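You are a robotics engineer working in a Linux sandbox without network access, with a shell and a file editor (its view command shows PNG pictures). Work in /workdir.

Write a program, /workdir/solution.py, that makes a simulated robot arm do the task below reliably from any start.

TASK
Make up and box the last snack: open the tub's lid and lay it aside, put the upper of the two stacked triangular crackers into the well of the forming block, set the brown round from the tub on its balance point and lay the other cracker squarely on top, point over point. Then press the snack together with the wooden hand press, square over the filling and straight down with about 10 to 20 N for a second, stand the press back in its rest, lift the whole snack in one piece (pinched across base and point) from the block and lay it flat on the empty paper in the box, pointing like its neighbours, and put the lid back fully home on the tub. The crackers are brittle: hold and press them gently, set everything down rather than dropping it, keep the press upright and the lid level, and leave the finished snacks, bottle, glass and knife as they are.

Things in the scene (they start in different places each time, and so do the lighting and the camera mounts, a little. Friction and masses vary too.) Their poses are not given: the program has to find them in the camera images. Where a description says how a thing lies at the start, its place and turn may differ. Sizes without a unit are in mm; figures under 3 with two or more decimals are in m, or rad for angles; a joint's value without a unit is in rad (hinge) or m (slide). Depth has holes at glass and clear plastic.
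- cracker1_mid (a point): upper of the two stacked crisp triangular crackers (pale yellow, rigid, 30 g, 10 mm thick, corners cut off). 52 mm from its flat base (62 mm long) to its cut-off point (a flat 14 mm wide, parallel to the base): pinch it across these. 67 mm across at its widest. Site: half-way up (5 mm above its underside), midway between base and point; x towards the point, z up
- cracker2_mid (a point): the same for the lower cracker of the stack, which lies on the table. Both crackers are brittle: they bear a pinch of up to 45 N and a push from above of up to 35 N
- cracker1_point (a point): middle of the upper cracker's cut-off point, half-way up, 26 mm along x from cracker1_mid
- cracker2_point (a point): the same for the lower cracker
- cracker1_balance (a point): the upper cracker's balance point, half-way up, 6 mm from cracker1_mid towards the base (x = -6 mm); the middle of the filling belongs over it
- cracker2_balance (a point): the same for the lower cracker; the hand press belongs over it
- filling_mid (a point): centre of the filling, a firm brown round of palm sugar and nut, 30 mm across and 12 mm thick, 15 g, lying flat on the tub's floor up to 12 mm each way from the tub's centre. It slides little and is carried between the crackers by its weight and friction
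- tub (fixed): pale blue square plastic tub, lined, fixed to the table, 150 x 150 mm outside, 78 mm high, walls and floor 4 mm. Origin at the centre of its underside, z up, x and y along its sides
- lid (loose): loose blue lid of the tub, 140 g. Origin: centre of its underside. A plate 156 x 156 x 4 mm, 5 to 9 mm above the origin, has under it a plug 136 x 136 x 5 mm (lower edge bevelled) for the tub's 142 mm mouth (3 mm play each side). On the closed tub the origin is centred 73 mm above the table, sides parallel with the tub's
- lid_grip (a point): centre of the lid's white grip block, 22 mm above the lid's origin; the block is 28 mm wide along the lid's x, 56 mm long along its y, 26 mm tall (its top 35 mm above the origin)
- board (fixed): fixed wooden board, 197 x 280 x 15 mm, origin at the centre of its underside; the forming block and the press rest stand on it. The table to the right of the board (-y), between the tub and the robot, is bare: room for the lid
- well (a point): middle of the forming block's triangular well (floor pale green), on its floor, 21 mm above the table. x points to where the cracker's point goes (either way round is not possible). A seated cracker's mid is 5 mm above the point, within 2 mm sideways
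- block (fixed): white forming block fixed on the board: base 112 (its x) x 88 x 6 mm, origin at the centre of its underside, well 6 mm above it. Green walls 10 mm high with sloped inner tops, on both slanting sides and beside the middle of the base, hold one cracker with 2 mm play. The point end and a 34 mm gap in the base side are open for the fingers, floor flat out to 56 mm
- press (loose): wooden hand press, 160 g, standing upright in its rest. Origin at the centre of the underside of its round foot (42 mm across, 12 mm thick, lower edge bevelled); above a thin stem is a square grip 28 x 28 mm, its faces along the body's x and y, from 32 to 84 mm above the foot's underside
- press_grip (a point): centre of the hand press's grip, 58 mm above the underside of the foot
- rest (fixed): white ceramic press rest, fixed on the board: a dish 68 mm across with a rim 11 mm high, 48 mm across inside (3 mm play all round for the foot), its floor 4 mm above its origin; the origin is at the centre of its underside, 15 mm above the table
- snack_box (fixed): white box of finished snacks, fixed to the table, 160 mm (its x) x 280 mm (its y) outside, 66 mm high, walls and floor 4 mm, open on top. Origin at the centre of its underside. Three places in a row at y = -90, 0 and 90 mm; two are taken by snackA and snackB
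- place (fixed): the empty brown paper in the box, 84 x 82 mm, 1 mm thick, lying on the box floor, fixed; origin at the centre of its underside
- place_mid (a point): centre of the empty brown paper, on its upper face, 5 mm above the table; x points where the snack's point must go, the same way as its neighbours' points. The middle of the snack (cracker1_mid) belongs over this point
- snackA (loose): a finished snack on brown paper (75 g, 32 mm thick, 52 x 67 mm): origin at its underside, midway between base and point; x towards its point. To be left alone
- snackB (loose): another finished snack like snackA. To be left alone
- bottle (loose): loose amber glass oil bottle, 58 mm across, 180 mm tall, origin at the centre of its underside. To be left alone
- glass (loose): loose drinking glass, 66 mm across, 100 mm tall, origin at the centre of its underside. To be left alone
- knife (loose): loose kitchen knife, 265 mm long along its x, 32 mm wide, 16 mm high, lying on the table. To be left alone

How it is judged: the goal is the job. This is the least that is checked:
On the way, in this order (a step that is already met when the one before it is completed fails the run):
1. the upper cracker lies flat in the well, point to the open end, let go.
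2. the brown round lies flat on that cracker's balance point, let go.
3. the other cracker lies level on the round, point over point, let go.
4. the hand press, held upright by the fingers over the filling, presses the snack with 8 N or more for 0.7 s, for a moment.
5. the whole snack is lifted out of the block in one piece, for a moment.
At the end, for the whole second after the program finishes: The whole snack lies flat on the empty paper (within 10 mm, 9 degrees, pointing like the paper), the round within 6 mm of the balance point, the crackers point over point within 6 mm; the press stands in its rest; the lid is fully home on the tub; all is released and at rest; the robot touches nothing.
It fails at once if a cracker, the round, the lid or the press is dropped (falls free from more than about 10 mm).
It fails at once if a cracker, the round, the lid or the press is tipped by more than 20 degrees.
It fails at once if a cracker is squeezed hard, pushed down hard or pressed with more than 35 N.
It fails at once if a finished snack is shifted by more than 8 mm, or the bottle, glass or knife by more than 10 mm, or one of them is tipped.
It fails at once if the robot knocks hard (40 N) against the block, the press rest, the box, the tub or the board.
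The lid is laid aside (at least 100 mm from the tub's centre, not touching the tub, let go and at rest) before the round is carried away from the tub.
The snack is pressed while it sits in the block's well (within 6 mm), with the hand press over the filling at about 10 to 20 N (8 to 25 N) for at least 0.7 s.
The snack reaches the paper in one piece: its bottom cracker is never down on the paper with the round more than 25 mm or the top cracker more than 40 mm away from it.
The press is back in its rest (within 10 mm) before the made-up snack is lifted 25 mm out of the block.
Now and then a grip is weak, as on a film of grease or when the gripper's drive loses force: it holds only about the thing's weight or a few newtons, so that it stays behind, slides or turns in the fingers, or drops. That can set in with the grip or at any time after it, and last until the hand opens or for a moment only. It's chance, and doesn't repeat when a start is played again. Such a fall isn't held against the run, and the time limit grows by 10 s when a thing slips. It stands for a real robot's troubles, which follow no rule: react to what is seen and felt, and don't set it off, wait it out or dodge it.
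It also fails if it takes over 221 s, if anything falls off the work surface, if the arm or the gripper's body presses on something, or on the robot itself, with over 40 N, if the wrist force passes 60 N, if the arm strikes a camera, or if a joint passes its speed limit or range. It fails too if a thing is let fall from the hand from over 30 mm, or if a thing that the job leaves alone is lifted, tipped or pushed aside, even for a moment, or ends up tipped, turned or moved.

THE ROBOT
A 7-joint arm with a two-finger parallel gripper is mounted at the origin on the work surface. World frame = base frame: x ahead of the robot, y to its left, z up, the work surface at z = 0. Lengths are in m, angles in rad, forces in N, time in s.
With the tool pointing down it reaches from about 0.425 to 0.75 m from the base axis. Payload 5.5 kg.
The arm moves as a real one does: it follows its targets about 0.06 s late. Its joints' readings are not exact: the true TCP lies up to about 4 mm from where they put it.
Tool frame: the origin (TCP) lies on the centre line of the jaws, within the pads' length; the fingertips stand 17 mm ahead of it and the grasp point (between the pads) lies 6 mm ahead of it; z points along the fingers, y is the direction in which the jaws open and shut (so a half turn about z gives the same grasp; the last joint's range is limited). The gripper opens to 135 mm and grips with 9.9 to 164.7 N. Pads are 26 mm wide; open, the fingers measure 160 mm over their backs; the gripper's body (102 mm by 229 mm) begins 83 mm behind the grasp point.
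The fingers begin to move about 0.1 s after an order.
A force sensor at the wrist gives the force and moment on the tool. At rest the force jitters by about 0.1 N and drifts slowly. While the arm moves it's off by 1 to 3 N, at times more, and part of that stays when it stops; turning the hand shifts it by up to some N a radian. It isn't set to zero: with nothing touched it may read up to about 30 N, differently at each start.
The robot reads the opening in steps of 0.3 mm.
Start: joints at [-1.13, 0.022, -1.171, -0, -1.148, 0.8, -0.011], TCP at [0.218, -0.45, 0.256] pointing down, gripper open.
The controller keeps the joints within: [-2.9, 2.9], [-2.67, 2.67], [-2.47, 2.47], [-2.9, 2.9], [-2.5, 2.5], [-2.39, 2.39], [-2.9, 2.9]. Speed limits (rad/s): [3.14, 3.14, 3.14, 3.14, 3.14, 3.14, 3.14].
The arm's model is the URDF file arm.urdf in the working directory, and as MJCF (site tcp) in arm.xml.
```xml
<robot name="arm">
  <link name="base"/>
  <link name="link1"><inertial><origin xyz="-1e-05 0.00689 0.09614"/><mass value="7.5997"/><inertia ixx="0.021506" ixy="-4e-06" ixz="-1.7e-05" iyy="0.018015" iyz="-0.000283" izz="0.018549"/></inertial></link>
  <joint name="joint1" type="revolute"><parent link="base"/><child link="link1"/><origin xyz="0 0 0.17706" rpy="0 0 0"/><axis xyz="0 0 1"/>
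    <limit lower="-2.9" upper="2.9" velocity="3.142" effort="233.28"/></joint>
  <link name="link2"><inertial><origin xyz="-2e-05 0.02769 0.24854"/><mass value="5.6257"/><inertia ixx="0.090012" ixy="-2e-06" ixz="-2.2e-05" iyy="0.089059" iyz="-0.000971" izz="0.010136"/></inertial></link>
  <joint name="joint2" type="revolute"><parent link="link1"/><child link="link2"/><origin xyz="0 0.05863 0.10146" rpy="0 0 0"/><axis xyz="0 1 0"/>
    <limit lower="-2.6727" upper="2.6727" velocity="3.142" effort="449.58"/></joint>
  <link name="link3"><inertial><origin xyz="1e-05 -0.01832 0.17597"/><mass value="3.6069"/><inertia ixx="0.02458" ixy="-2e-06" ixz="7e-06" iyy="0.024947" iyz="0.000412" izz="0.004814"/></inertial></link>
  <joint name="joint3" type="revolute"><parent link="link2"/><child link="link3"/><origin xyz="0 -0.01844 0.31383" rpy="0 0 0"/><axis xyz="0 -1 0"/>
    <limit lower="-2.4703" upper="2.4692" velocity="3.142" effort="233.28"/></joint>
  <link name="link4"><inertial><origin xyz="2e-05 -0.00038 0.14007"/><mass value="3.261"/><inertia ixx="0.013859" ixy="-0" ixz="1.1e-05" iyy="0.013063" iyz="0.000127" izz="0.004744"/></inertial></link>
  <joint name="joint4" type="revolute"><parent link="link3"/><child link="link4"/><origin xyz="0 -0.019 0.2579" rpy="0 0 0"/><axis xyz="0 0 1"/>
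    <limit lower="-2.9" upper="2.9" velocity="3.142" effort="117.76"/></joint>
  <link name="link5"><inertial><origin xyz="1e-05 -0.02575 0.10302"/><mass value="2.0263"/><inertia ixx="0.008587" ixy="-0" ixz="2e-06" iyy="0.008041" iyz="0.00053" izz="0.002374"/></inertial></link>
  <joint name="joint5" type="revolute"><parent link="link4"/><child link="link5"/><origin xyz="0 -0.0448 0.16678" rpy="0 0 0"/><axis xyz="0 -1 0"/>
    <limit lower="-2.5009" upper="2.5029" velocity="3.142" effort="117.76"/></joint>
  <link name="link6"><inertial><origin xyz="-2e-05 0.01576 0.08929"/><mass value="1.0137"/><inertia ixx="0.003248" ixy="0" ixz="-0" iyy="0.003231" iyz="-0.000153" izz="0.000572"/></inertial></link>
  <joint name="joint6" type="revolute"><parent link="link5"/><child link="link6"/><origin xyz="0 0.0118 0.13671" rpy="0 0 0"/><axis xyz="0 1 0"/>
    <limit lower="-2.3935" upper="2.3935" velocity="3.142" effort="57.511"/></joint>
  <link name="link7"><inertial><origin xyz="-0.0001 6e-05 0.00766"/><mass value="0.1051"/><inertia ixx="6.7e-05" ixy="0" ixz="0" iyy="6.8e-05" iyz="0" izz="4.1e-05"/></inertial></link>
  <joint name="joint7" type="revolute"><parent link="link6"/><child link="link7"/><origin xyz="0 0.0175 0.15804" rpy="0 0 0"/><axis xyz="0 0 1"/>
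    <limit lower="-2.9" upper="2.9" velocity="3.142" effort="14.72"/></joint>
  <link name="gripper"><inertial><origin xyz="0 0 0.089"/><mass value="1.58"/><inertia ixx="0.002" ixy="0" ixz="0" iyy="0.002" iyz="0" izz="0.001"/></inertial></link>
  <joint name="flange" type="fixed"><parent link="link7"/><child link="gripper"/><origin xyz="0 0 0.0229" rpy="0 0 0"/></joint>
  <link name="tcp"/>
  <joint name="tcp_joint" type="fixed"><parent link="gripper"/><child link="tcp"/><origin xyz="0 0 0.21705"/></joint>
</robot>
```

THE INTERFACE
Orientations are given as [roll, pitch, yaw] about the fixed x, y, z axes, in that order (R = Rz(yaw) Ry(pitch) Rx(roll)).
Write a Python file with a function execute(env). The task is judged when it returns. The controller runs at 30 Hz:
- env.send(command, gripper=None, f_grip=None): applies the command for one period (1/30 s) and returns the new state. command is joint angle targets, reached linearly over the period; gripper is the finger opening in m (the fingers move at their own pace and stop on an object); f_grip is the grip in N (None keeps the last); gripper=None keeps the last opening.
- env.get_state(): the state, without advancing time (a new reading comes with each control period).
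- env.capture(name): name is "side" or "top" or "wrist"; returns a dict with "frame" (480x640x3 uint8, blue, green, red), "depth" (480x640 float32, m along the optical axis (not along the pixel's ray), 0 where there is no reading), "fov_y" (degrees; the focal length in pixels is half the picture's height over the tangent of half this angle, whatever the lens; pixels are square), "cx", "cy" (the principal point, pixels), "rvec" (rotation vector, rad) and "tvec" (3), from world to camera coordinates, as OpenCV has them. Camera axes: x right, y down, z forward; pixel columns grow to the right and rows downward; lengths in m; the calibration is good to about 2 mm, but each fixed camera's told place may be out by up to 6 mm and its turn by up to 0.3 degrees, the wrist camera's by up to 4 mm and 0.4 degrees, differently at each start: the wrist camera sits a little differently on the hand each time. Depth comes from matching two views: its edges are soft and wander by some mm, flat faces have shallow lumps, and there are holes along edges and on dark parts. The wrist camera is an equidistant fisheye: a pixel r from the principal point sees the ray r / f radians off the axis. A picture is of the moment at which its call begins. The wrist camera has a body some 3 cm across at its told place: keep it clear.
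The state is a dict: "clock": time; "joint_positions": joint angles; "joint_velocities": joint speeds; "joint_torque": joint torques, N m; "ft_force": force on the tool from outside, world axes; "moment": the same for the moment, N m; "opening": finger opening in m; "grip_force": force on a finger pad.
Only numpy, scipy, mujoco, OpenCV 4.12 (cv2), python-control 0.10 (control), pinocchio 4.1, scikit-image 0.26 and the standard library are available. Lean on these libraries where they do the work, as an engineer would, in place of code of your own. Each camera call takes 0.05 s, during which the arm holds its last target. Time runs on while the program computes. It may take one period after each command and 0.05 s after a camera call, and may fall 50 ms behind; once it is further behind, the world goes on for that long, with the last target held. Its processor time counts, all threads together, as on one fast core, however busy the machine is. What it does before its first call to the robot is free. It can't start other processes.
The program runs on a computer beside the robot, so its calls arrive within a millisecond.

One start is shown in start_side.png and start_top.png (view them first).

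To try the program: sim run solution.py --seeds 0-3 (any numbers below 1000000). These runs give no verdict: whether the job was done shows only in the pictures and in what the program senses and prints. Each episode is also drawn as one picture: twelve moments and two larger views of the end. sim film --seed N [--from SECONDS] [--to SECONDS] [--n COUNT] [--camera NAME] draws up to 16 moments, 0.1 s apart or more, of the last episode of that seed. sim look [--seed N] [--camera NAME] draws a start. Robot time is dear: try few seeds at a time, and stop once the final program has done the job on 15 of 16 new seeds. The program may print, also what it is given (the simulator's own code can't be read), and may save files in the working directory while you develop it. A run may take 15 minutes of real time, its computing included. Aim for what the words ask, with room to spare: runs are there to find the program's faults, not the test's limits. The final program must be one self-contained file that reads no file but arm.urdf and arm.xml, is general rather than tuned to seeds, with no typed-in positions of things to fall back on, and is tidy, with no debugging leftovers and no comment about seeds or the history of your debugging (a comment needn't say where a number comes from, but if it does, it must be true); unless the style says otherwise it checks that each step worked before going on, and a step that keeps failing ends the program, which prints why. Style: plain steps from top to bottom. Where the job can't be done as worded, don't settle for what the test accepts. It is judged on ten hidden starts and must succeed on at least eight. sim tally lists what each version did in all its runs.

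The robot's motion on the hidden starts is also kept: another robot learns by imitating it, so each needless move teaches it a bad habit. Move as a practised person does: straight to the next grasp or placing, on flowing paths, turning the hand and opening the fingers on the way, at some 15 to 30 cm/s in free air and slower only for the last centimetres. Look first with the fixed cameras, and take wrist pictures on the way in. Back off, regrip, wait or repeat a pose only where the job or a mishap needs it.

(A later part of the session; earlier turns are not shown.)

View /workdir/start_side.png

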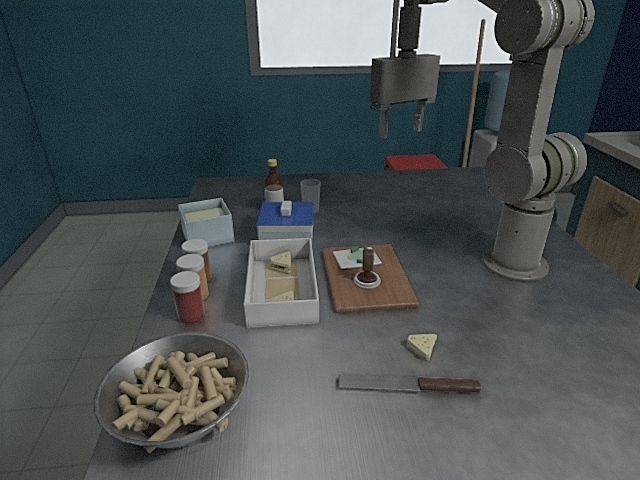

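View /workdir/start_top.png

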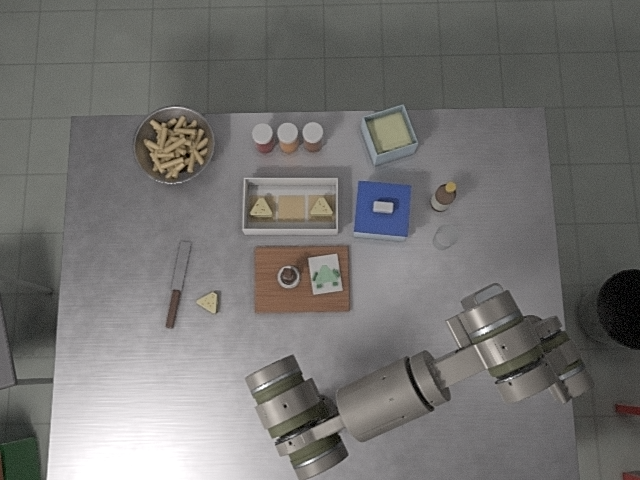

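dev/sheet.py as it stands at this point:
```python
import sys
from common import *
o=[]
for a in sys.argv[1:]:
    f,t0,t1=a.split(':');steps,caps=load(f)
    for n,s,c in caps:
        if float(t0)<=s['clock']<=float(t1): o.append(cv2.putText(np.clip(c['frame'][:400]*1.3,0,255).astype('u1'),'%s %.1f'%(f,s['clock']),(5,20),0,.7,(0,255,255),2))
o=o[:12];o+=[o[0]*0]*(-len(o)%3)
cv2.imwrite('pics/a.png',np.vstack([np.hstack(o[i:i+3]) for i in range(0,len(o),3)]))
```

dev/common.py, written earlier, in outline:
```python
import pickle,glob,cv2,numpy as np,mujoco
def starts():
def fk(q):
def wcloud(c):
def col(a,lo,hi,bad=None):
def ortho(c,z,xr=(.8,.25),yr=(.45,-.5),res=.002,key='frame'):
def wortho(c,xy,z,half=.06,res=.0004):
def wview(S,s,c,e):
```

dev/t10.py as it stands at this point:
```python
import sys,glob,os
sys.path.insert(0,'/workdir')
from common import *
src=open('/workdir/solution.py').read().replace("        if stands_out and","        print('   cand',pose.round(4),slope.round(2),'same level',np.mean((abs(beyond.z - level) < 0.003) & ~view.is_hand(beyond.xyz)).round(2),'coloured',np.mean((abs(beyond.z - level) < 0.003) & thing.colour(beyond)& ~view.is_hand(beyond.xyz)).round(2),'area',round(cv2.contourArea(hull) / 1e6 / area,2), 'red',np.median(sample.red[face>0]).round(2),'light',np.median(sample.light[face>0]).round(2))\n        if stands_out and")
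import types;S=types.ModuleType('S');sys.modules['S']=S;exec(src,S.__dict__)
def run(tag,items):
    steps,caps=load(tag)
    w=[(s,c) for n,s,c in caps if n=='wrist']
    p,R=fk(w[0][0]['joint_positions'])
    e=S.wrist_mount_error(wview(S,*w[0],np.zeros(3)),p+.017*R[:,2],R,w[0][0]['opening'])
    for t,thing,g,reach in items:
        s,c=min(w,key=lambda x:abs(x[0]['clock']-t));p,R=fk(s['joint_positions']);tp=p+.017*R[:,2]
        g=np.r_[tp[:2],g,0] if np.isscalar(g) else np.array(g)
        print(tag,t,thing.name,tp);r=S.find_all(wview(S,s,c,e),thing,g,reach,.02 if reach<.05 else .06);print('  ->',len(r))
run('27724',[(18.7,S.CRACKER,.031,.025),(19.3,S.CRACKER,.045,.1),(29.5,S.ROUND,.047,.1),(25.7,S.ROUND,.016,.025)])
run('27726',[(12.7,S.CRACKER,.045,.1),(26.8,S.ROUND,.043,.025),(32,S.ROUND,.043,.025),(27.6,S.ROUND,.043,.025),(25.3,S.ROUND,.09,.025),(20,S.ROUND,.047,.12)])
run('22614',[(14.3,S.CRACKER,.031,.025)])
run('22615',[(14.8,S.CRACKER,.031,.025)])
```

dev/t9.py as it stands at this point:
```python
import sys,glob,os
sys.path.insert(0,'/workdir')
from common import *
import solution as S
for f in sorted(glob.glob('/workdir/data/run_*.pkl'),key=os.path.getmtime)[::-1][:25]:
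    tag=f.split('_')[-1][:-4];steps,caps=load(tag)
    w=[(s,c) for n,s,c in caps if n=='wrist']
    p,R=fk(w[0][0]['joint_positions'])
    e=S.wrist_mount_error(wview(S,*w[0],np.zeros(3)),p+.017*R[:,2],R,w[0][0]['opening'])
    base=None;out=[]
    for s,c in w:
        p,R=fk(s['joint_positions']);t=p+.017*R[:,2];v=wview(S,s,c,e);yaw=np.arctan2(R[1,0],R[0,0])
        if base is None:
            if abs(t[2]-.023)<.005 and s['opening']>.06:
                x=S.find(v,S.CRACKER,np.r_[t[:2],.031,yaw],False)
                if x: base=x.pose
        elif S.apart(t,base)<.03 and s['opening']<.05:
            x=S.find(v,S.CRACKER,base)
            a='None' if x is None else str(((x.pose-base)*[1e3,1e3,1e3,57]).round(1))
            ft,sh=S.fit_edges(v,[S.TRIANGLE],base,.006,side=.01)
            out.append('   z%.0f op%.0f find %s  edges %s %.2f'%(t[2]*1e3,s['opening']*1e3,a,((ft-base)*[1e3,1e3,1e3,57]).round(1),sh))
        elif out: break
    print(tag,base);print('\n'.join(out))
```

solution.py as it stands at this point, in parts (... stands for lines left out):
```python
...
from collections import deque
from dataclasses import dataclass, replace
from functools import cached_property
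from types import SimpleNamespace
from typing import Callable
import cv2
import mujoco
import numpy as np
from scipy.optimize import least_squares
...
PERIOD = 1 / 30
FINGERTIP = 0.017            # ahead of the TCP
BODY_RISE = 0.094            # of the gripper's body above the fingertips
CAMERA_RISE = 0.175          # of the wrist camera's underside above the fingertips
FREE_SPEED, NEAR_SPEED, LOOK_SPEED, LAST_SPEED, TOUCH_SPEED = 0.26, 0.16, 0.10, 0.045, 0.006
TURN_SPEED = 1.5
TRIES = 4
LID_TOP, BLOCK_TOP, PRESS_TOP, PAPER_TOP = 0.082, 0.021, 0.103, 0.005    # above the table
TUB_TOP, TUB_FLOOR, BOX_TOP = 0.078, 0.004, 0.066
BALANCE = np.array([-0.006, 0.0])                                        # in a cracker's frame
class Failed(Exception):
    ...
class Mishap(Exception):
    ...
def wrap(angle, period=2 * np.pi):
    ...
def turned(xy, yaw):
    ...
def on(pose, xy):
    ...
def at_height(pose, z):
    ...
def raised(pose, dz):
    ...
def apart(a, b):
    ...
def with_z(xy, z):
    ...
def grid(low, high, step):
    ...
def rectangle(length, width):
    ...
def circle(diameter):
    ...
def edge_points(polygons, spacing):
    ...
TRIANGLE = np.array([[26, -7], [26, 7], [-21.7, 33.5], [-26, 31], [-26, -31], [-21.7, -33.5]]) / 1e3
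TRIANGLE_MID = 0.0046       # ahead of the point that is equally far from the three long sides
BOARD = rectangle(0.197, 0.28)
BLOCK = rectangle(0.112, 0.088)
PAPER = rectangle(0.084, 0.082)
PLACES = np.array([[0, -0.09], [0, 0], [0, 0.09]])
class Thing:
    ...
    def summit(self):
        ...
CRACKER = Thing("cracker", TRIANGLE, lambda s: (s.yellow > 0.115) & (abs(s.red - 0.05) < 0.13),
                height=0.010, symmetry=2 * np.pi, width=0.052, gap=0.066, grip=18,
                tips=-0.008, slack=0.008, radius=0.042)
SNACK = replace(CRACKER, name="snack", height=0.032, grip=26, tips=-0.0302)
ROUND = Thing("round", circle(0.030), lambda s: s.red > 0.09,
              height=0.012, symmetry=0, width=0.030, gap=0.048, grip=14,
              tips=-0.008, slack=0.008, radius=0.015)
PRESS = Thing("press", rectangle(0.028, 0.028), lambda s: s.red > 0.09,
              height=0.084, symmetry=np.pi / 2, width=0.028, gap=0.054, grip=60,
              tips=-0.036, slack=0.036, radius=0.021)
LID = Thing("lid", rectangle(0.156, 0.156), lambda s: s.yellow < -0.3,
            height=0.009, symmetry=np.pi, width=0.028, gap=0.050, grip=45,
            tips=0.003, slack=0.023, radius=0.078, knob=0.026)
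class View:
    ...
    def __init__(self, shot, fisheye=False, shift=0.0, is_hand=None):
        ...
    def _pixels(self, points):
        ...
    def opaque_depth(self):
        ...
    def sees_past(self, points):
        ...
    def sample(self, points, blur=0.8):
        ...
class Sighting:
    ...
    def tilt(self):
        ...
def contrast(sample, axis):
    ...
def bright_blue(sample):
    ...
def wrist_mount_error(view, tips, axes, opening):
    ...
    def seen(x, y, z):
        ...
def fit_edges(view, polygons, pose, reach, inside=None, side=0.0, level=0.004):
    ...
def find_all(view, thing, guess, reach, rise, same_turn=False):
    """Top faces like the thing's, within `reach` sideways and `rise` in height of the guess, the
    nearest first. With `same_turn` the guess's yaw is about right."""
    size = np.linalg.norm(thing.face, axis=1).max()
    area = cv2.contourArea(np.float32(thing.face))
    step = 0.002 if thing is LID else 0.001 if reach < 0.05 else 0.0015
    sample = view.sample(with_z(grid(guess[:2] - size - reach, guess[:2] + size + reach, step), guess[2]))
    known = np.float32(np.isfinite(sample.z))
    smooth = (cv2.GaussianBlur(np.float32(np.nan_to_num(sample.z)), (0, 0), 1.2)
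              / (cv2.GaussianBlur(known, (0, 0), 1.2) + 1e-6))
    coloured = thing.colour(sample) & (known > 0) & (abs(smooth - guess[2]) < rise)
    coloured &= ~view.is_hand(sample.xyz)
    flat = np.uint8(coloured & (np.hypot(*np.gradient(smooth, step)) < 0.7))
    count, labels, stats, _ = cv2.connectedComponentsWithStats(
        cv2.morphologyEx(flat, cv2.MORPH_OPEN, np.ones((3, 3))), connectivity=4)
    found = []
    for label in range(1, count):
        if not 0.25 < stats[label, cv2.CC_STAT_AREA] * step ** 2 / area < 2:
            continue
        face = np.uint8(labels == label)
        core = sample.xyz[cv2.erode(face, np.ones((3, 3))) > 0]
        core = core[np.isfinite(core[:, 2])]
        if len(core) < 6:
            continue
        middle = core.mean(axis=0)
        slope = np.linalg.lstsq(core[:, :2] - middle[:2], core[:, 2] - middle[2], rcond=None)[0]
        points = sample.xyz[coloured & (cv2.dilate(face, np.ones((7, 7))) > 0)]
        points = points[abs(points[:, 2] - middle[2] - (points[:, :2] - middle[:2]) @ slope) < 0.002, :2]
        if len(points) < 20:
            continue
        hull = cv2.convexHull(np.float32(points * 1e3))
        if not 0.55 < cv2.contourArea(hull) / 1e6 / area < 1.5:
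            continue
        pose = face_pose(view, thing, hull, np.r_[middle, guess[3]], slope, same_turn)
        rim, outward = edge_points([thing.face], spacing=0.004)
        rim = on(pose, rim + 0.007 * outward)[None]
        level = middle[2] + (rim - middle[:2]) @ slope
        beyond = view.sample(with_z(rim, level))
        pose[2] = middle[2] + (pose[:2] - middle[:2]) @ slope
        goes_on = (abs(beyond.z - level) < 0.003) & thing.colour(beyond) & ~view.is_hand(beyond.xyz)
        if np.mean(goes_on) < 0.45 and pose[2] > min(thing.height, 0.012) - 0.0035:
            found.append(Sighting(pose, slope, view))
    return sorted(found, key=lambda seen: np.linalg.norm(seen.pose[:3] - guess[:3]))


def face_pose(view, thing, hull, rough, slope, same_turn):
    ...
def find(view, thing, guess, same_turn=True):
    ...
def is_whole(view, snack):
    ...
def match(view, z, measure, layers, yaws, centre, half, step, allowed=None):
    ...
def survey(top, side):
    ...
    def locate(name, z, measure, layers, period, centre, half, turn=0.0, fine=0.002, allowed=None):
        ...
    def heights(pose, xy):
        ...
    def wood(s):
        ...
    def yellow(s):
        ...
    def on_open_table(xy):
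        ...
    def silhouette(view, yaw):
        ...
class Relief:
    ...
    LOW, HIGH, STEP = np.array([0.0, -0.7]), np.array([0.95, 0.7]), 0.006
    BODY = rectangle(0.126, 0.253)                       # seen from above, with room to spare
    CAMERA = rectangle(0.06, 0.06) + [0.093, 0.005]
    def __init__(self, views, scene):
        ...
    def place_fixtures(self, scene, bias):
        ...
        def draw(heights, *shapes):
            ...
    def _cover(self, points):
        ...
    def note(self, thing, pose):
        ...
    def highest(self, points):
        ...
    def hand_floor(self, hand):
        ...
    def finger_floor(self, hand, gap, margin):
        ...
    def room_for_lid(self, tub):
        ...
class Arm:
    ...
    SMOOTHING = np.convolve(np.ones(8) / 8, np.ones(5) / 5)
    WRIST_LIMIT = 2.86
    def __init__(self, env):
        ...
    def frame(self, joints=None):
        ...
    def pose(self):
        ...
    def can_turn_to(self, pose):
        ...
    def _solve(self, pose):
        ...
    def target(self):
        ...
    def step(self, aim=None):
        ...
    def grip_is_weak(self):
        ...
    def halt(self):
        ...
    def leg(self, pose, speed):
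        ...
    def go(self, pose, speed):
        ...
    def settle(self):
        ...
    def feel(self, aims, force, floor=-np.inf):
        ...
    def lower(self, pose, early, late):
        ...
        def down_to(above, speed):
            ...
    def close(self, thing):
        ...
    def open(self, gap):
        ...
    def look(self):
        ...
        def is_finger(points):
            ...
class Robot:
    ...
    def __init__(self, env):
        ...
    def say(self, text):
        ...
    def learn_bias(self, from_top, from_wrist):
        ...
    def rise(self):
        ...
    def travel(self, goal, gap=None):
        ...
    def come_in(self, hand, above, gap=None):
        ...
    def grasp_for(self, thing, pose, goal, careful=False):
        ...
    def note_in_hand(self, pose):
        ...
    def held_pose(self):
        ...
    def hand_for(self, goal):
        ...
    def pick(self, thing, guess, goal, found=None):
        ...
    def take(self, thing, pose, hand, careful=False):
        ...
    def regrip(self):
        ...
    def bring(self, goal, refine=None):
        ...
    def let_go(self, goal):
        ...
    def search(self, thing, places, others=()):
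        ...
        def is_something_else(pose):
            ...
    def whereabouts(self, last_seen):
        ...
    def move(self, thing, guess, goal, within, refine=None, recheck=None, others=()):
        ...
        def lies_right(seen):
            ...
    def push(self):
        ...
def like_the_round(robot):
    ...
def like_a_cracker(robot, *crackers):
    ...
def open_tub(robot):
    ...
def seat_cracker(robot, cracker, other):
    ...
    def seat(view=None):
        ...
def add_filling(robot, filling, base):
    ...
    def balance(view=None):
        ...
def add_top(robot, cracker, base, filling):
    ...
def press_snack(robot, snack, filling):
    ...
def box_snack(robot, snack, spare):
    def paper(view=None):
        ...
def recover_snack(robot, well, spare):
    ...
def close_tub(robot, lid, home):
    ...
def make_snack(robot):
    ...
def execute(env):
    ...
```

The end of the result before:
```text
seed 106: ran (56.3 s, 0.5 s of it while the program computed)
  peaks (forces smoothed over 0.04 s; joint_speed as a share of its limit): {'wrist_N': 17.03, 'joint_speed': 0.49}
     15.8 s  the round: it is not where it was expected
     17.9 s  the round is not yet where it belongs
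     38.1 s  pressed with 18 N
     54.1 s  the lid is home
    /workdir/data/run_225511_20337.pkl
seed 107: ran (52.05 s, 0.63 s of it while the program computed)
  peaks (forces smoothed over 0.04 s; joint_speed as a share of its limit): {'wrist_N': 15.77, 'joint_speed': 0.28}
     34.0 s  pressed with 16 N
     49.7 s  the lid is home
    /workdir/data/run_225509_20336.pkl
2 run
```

```bash
cd /workdir && python dev/sheet.py 20337:15:24 20336:14:22; cat > dev/t11.py <<'E'
exec(open('/workdir/dev/t10.py').read().split("run('27724'")[0].replace("        if stands_out and","        if np.mean(goes_on) < 0.45 and").replace("import types;","src=src.replace('        if not 0.25 < stats','        print(\"   blob\",stats[label, cv2.CC_STAT_AREA] * step ** 2 / area)\\n        if not 0.25 < stats').replace('        if not 0.55 < cv2','        print(\"   hull\",cv2.contourArea(hull) / 1e6 / area,slope)\\n        if not 0.55 < cv2').replace('    flat = np.uint8(','    global last;last=(sample,coloured,smooth,known)\\n    flat = np.uint8(');import types;"))
run('20337',[(15.8,S.ROUND,.016,.025)])
s,c,sm,k=S.last
im=np.hstack([col(s.red,-.2,.3),col(np.nan_to_num(s.z),0,.03,k==0),col(c*1.,0,1),col(np.hypot(*np.gradient(sm,.001)),0,1.4)]);cv2.imwrite('/workdir/pics/b.png',cv2.resize(im,None,fx=5,fy=5,interpolation=0))
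run('20337',[(16.4,S.ROUND,.016,.025),(17.9,S.ROUND,.016,.12),(18.6,S.ROUND,.016,.025)])
run('20336',[(16,S.ROUND,.016,.025),(20,S.ROUND,.09,.025),(21.2,S.ROUND,.043,.025)])
E
python dev/t11.py; sed -i 's/\[:25\]/[:3]/' dev/t9.py; python dev/t9.py
```

View /workdir/pics/a.png

View /workdir/pics/b.png

```text
20337 15.8 round [ 0.5534 -0.2785  0.0854]
   blob 0.09730808701953375
  -> 0
20337 16.4 round [ 0.5503 -0.2773  0.0563]
   blob 0.5108674568525522
   hull 0.5621922791868572 [0.0095 0.0151]
   cand [ 0.5388 -0.2887  0.0165  0.    ] [0.01 0.02] same level 0.0 coloured 0.0 area 0.56 red 0.11 light 4.5
  -> 1
20337 17.9 round [ 0.5385 -0.3437  0.1592]
   blob 0.5634567538814914
   hull 0.6756816318247464 [-0.0167 -0.0326]
   cand [ 0.5381 -0.287   0.0161  0.    ] [-0.02 -0.03] same level 0.0 coloured 0.0 area 0.68 red 0.15 light 4.46
  -> 1
20337 18.6 round [ 0.5345 -0.297   0.1159]
   blob 0.6568295873818528
   hull 0.7278259847035736 [-0.009  -0.0143]
   cand [ 0.5382 -0.286   0.0163  0.    ] [-0.01 -0.01] same level 0.0 coloured 0.0 area 0.73 red 0.15 light 4.47
  -> 1
20336 16 round [ 0.6515 -0.1861  0.0854]
   blob 0.6553985861021537
   hull 0.8252233609602684 [ 0.0016 -0.0134]
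   cand [ 0.6535 -0.1757  0.0162  0.    ] [ 0.   -0.01] same level 0.0 coloured 0.0 area 0.83 red 0.23 light 4.06
  -> 1
20336 20 round [0.4204 0.0786 0.0876]
   blob 0.6940356206540275
   hull 0.8821778951650198 [-0.0111 -0.0137]
   cand [0.4206 0.0788 0.0957 0.    ] [-0.01 -0.01] same level 0.0 coloured 0.0 area 0.88 red 0.24 light 4.2
  -> 1
20336 21.2 round [0.4176 0.087  0.0351]
   blob 0.666846596339746
   hull 0.8696559435091095 [-0.0085 -0.0188]
   cand [0.4172 0.0869 0.0434 0.    ] [-0.01 -0.02] same level 0.0 coloured 0.0 area 0.87 red 0.23 light 4.28
   blob 0.012879011517291232
  -> 1
20337 [ 0.4391 -0.0461  0.0313 -0.0063]
   z87 op29 find [-0.3  0.3  0.  -0.9]  edges [-0.3  0.4 -0.2 -0.9] 0.76
   z35 op45 find None  edges [ 0.1 -0.2 -0.1  0.2] 0.45
20336 [0.423  0.0876 0.0312 0.1003]
   z88 op29 find [-0.4  0.4 -0.  -0.8]  edges [-0.5  0.4 -0.2 -0.8] 0.66
   z35 op45 find None  edges [1.7 3.7 0.1 6.2] 0.47
27726 None
```

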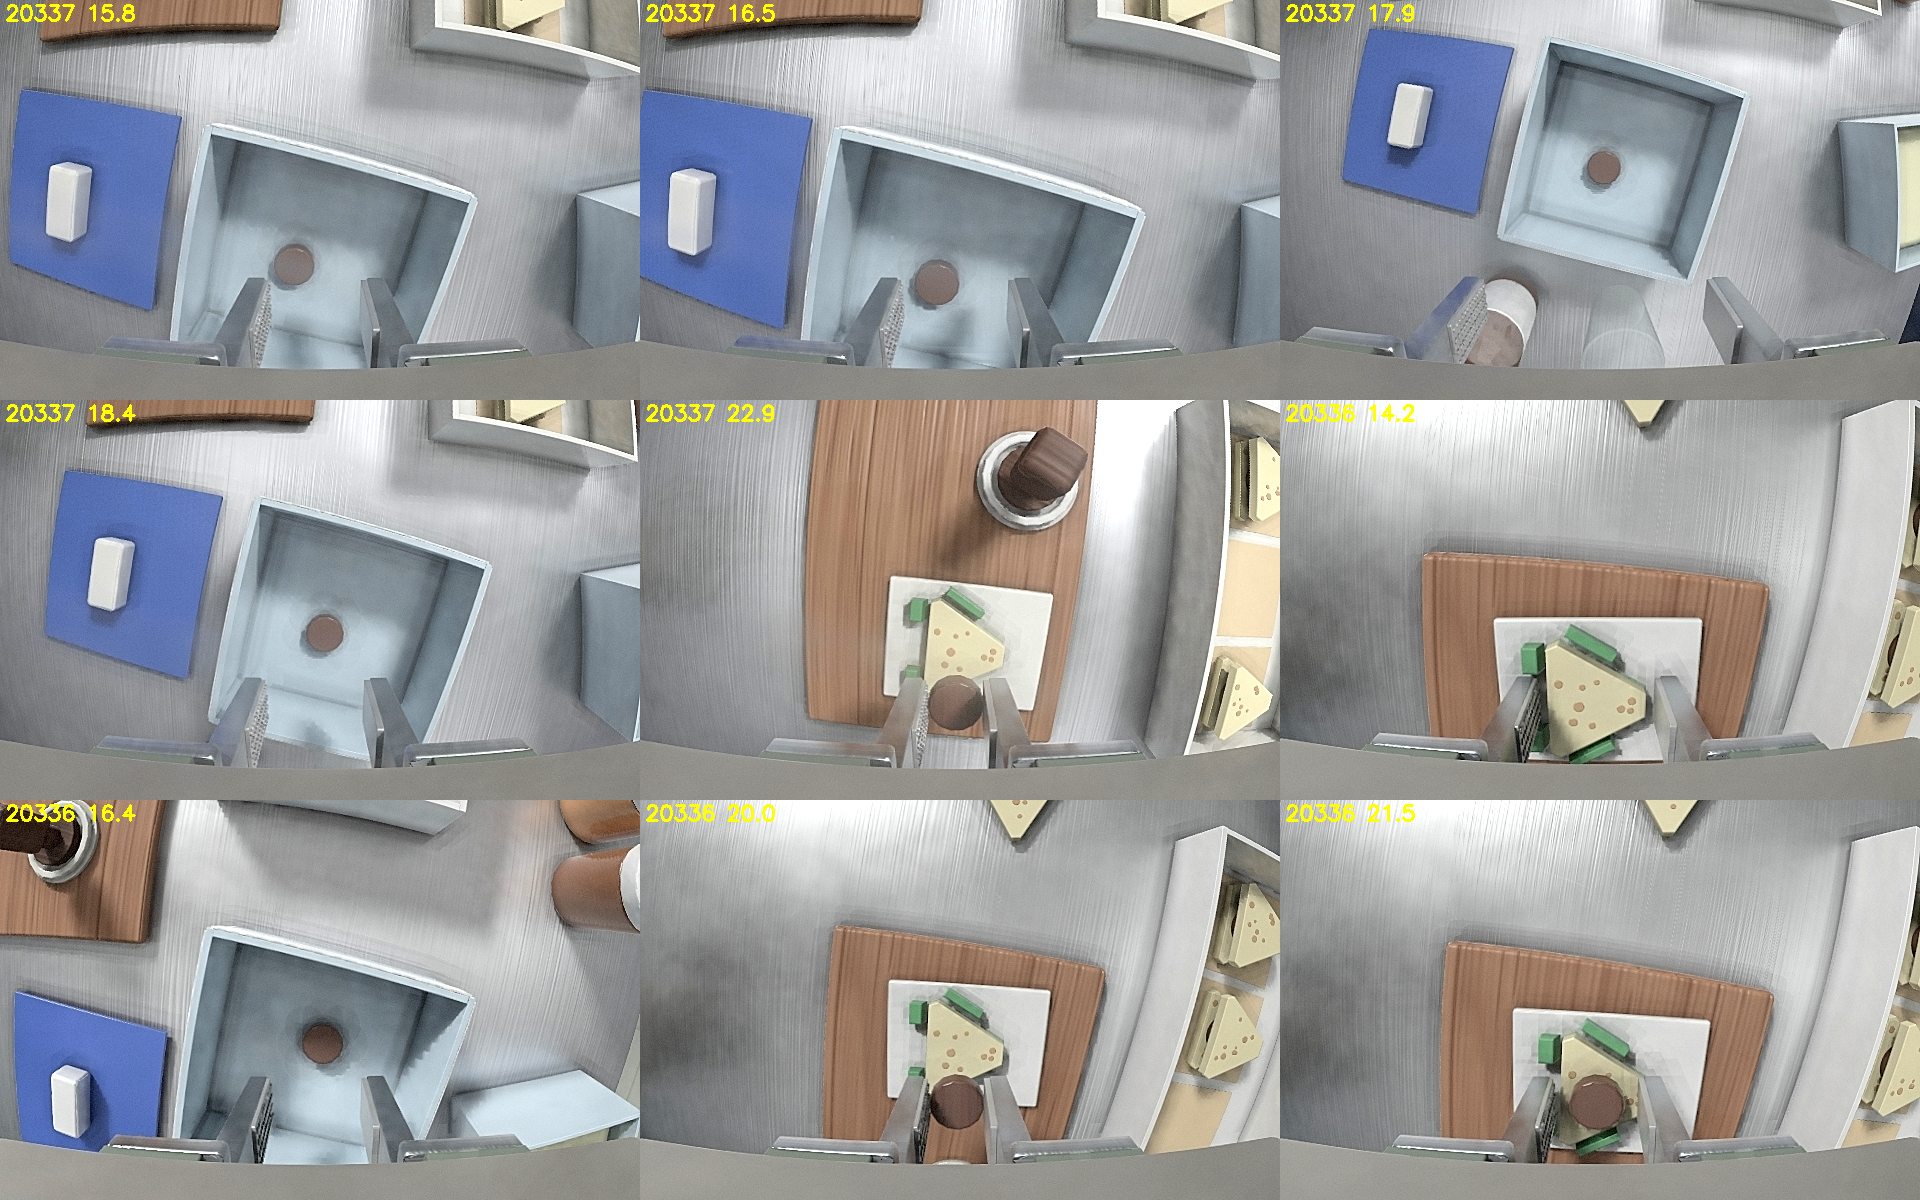

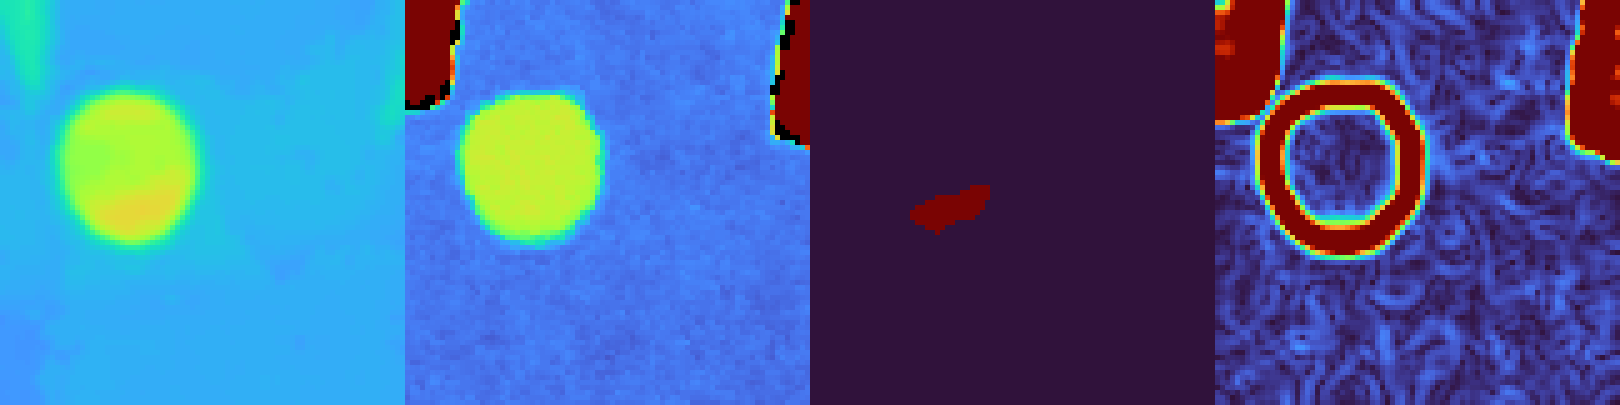

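```bash
cd /workdir && cat > dev/t12.py <<'E'
import sys,glob,os,dataclasses
sys.path.insert(0,'/workdir')
from common import *
import solution as S
loose=dict(cracker=(S.CRACKER,lambda s:(s.yellow>.06)&(abs(s.red-.05)<.13),lambda s:s.yellow),round=(S.ROUND,lambda s:s.red>.02,lambda s:s.red),press=(S.PRESS,lambda s:s.red>.02,lambda s:s.red),lid=(S.LID,None,lambda s:-s.yellow))
for f in sorted(glob.glob('/workdir/data/run_*.pkl'),key=os.path.getmtime)[::-1]:
    tag=f.split('_')[-1][:-4]
    try: steps,caps=load(tag)
    except Exception: continue
    w=[(s,c) for n,s,c in caps if n=='wrist']
    p,R=fk(w[0][0]['joint_positions'])
    e=S.wrist_mount_error(wview(S,*w[0],np.zeros(3)),p+.017*R[:,2],R,w[0][0]['opening'])
    T=np.array([x[3]['clock'] for x in steps]);m={};base=None;out=''
    for s,c in w[1:]:
        p,R=fk(s['joint_positions']);t=p+.017*R[:,2];v=wview(S,s,c,e);yaw=np.arctan2(R[1,0],R[0,0])
        g=steps[min(np.searchsorted(T,s['clock']),len(T)-1)]
        gap=g[1];grip=g[2]
        name={.066:'cracker',.034:'cracker',.048:'round',.012:'round',.054:'press',.05:'lid'}.get(round(gap or 0,3),{60:'press',45:'lid'}.get(grip))
        if not name: continue
        th,colr,meas=loose[name];th2=dataclasses.replace(th,colour=colr) if colr else th
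        r=S.find_all(v,th2,np.r_[t[:2],t[2]-th.tips-.025,yaw],.03,.06)
        if r:
            x=r[0];q=meas(v.sample(S.with_z(S.on(x.pose,th.face[None]*np.array([.3,.5,.75])[:,None,None]),x.pose[2])))
            m.setdefault(name,[]).append(np.percentile(q,25))
            if name=='cracker' and base is None and abs(t[2]-.023)<.005 and s['opening']>.06: base=x.pose
        if name=='round' and base is not None and S.apart(t,base)<.03 and t[2]<.04:
            ft,sh=S.fit_edges(v,[S.TRIANGLE],base,.006,lambda s:s.yellow+s.red,side=.01)
            out+=' %s %.2f'%(((ft-base)*[1e3,1e3,1e3,57]).round(1),sh)
    print(tag,{k:(round(float(min(x)),2),len(x)) for k,x in m.items()},out)
E
python dev/t12.py 2>&1 | grep -v Warn
```

```text
20337 {'lid': (0.11, 4), 'cracker': (0.16, 9), 'round': (0.06, 3), 'press': (0.18, 3)}  [ 0.1 -0.1 -0.   2.2] 0.48
20336 {'lid': (0.11, 5), 'cracker': (0.17, 9), 'round': (0.22, 3), 'press': (0.25, 3)}  [0.1 0.3 0.1 2.6] 0.53
27726 {'lid': (0.14, 4), 'cracker': (0.18, 9), 'round': (0.22, 6), 'press': (0.18, 3)} 
27724 {'lid': (0.08, 2), 'cracker': (0.2, 4), 'round': (0.21, 2)} 
22615 {'lid': (0.12, 4), 'cracker': (0.18, 9), 'round': (0.23, 3), 'press': (0.18, 3)}  [-0.2  0.6 -0.2 -1.3] 0.52
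22614 {'lid': (0.1, 4), 'cracker': (0.18, 10), 'round': (0.03, 6), 'press': (0.14, 3)}  [4.5 1.1 0.7 0. ] 0.56 [4.  0.9 0.1 0.2] 0.44
17459 {'lid': (0.14, 5), 'cracker': (0.19, 10), 'round': (0.24, 3), 'press': (0.22, 3)}  [-0.5  0.9 -0.   0.3] 0.61
17460 {'lid': (0.1, 5), 'cracker': (0.17, 9), 'round': (0.24, 3), 'press': (0.2, 3)}  [-0.1 -0.2 -0.1  0.6] 0.42
12688 {'lid': (0.14, 4), 'cracker': (0.18, 10), 'round': (0.16, 3), 'press': (0.16, 4)}  [ 0.1 -0.1 -0.   2.7] 0.47
12690 {'lid': (0.17, 2), 'cracker': (0.18, 6), 'round': (0.16, 3)}  [-0.5  0.5 -0.  -0.1] 0.50
5823 {'lid': (0.12, 5), 'cracker': (0.18, 9), 'round': (0.25, 3), 'press': (0.14, 3)}  [-0.5  0.5  0.  -0.1] 0.47
2315 {'lid': (0.08, 2), 'cracker': (0.18, 4), 'round': (0.25, 1)} 
2316 {'lid': (0.13, 2), 'cracker': (0.19, 4), 'round': (0.17, 3)} 
25270 {'lid': (0.09, 5), 'cracker': (0.19, 10), 'round': (0.12, 3), 'press': (0.21, 4)}  [ 0.2  0.3 -0.1  2.4] 0.50
25268 {'lid': (0.11, 4), 'cracker': (0.19, 9), 'round': (0.04, 3), 'press': (0.23, 3)}  [-0.4  0.3 -0.1 -1.7] 0.35
25266 {'lid': (0.09, 5), 'cracker': (0.19, 10), 'round': (0.22, 3), 'press': (0.22, 3)}  [-0.5  1.7 -0.1 -0.1] 0.61
25265 {'lid': (0.09, 4), 'cracker': (0.17, 9), 'round': (0.18, 3), 'press': (0.2, 3)}  [ 0.7  1.1 -0.   0.6] 0.35
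19075 {'lid': (0.15, 4), 'cracker': (0.18, 9), 'round': (0.03, 6), 'press': (0.22, 3)}  [ 5.6  0.9  0.8 -2.1] 0.68 [ 4.9  1.5 -0.1 -1.5] 0.44
19074 {'lid': (0.1, 4), 'cracker': (0.15, 10), 'round': (0.26, 3), 'press': (0.2, 3)}  [-0.5  0.6 -0.1  0.1] 0.55
19073 {'lid': (0.11, 5), 'cracker': (0.19, 9), 'round': (0.25, 3), 'press': (0.2, 3)}  [-0.1 -0.1  0.1  2.3] 0.58
19069 {'lid': (0.1, 2), 'cracker': (0.19, 3), 'round': (0.18, 1)} 
12115 {'lid': (0.16, 7), 'cracker': (0.18, 9), 'round': (0.04, 3), 'press': (0.12, 3)}  [-0.8  0.1 -0.   0.5] 0.58
12119 {'lid': (0.12, 3), 'cracker': (0.18, 8), 'round': (0.04, 3), 'press': (0.2, 3)}  [ 0.4 -0.1  0.1  1.9] 0.35
12121 {'lid': (0.11, 3), 'cracker': (0.19, 9), 'round': (0.25, 3), 'press': (0.22, 3)}  [-0.5  1.3  0.1 -0.2] 0.48
12117 {'lid': (0.11, 2), 'cracker': (0.18, 8), 'round': (0.23, 3), 'press': (0.25, 3)}  [-0.   1.5 -0.1  0.9] 0.45
9224 {'lid': (0.11, 6), 'cracker': (0.18, 6), 'round': (0.23, 2), 'press': (0.24, 3)}  [-0.2  1.2 -0.   0.2] 0.48
9223 {'lid': (0.17, 3), 'cracker': (0.18, 4), 'round': (0.18, 2), 'press': (0.13, 1)}  [-0.5 -1.4 -0.   0.2] 0.42
```

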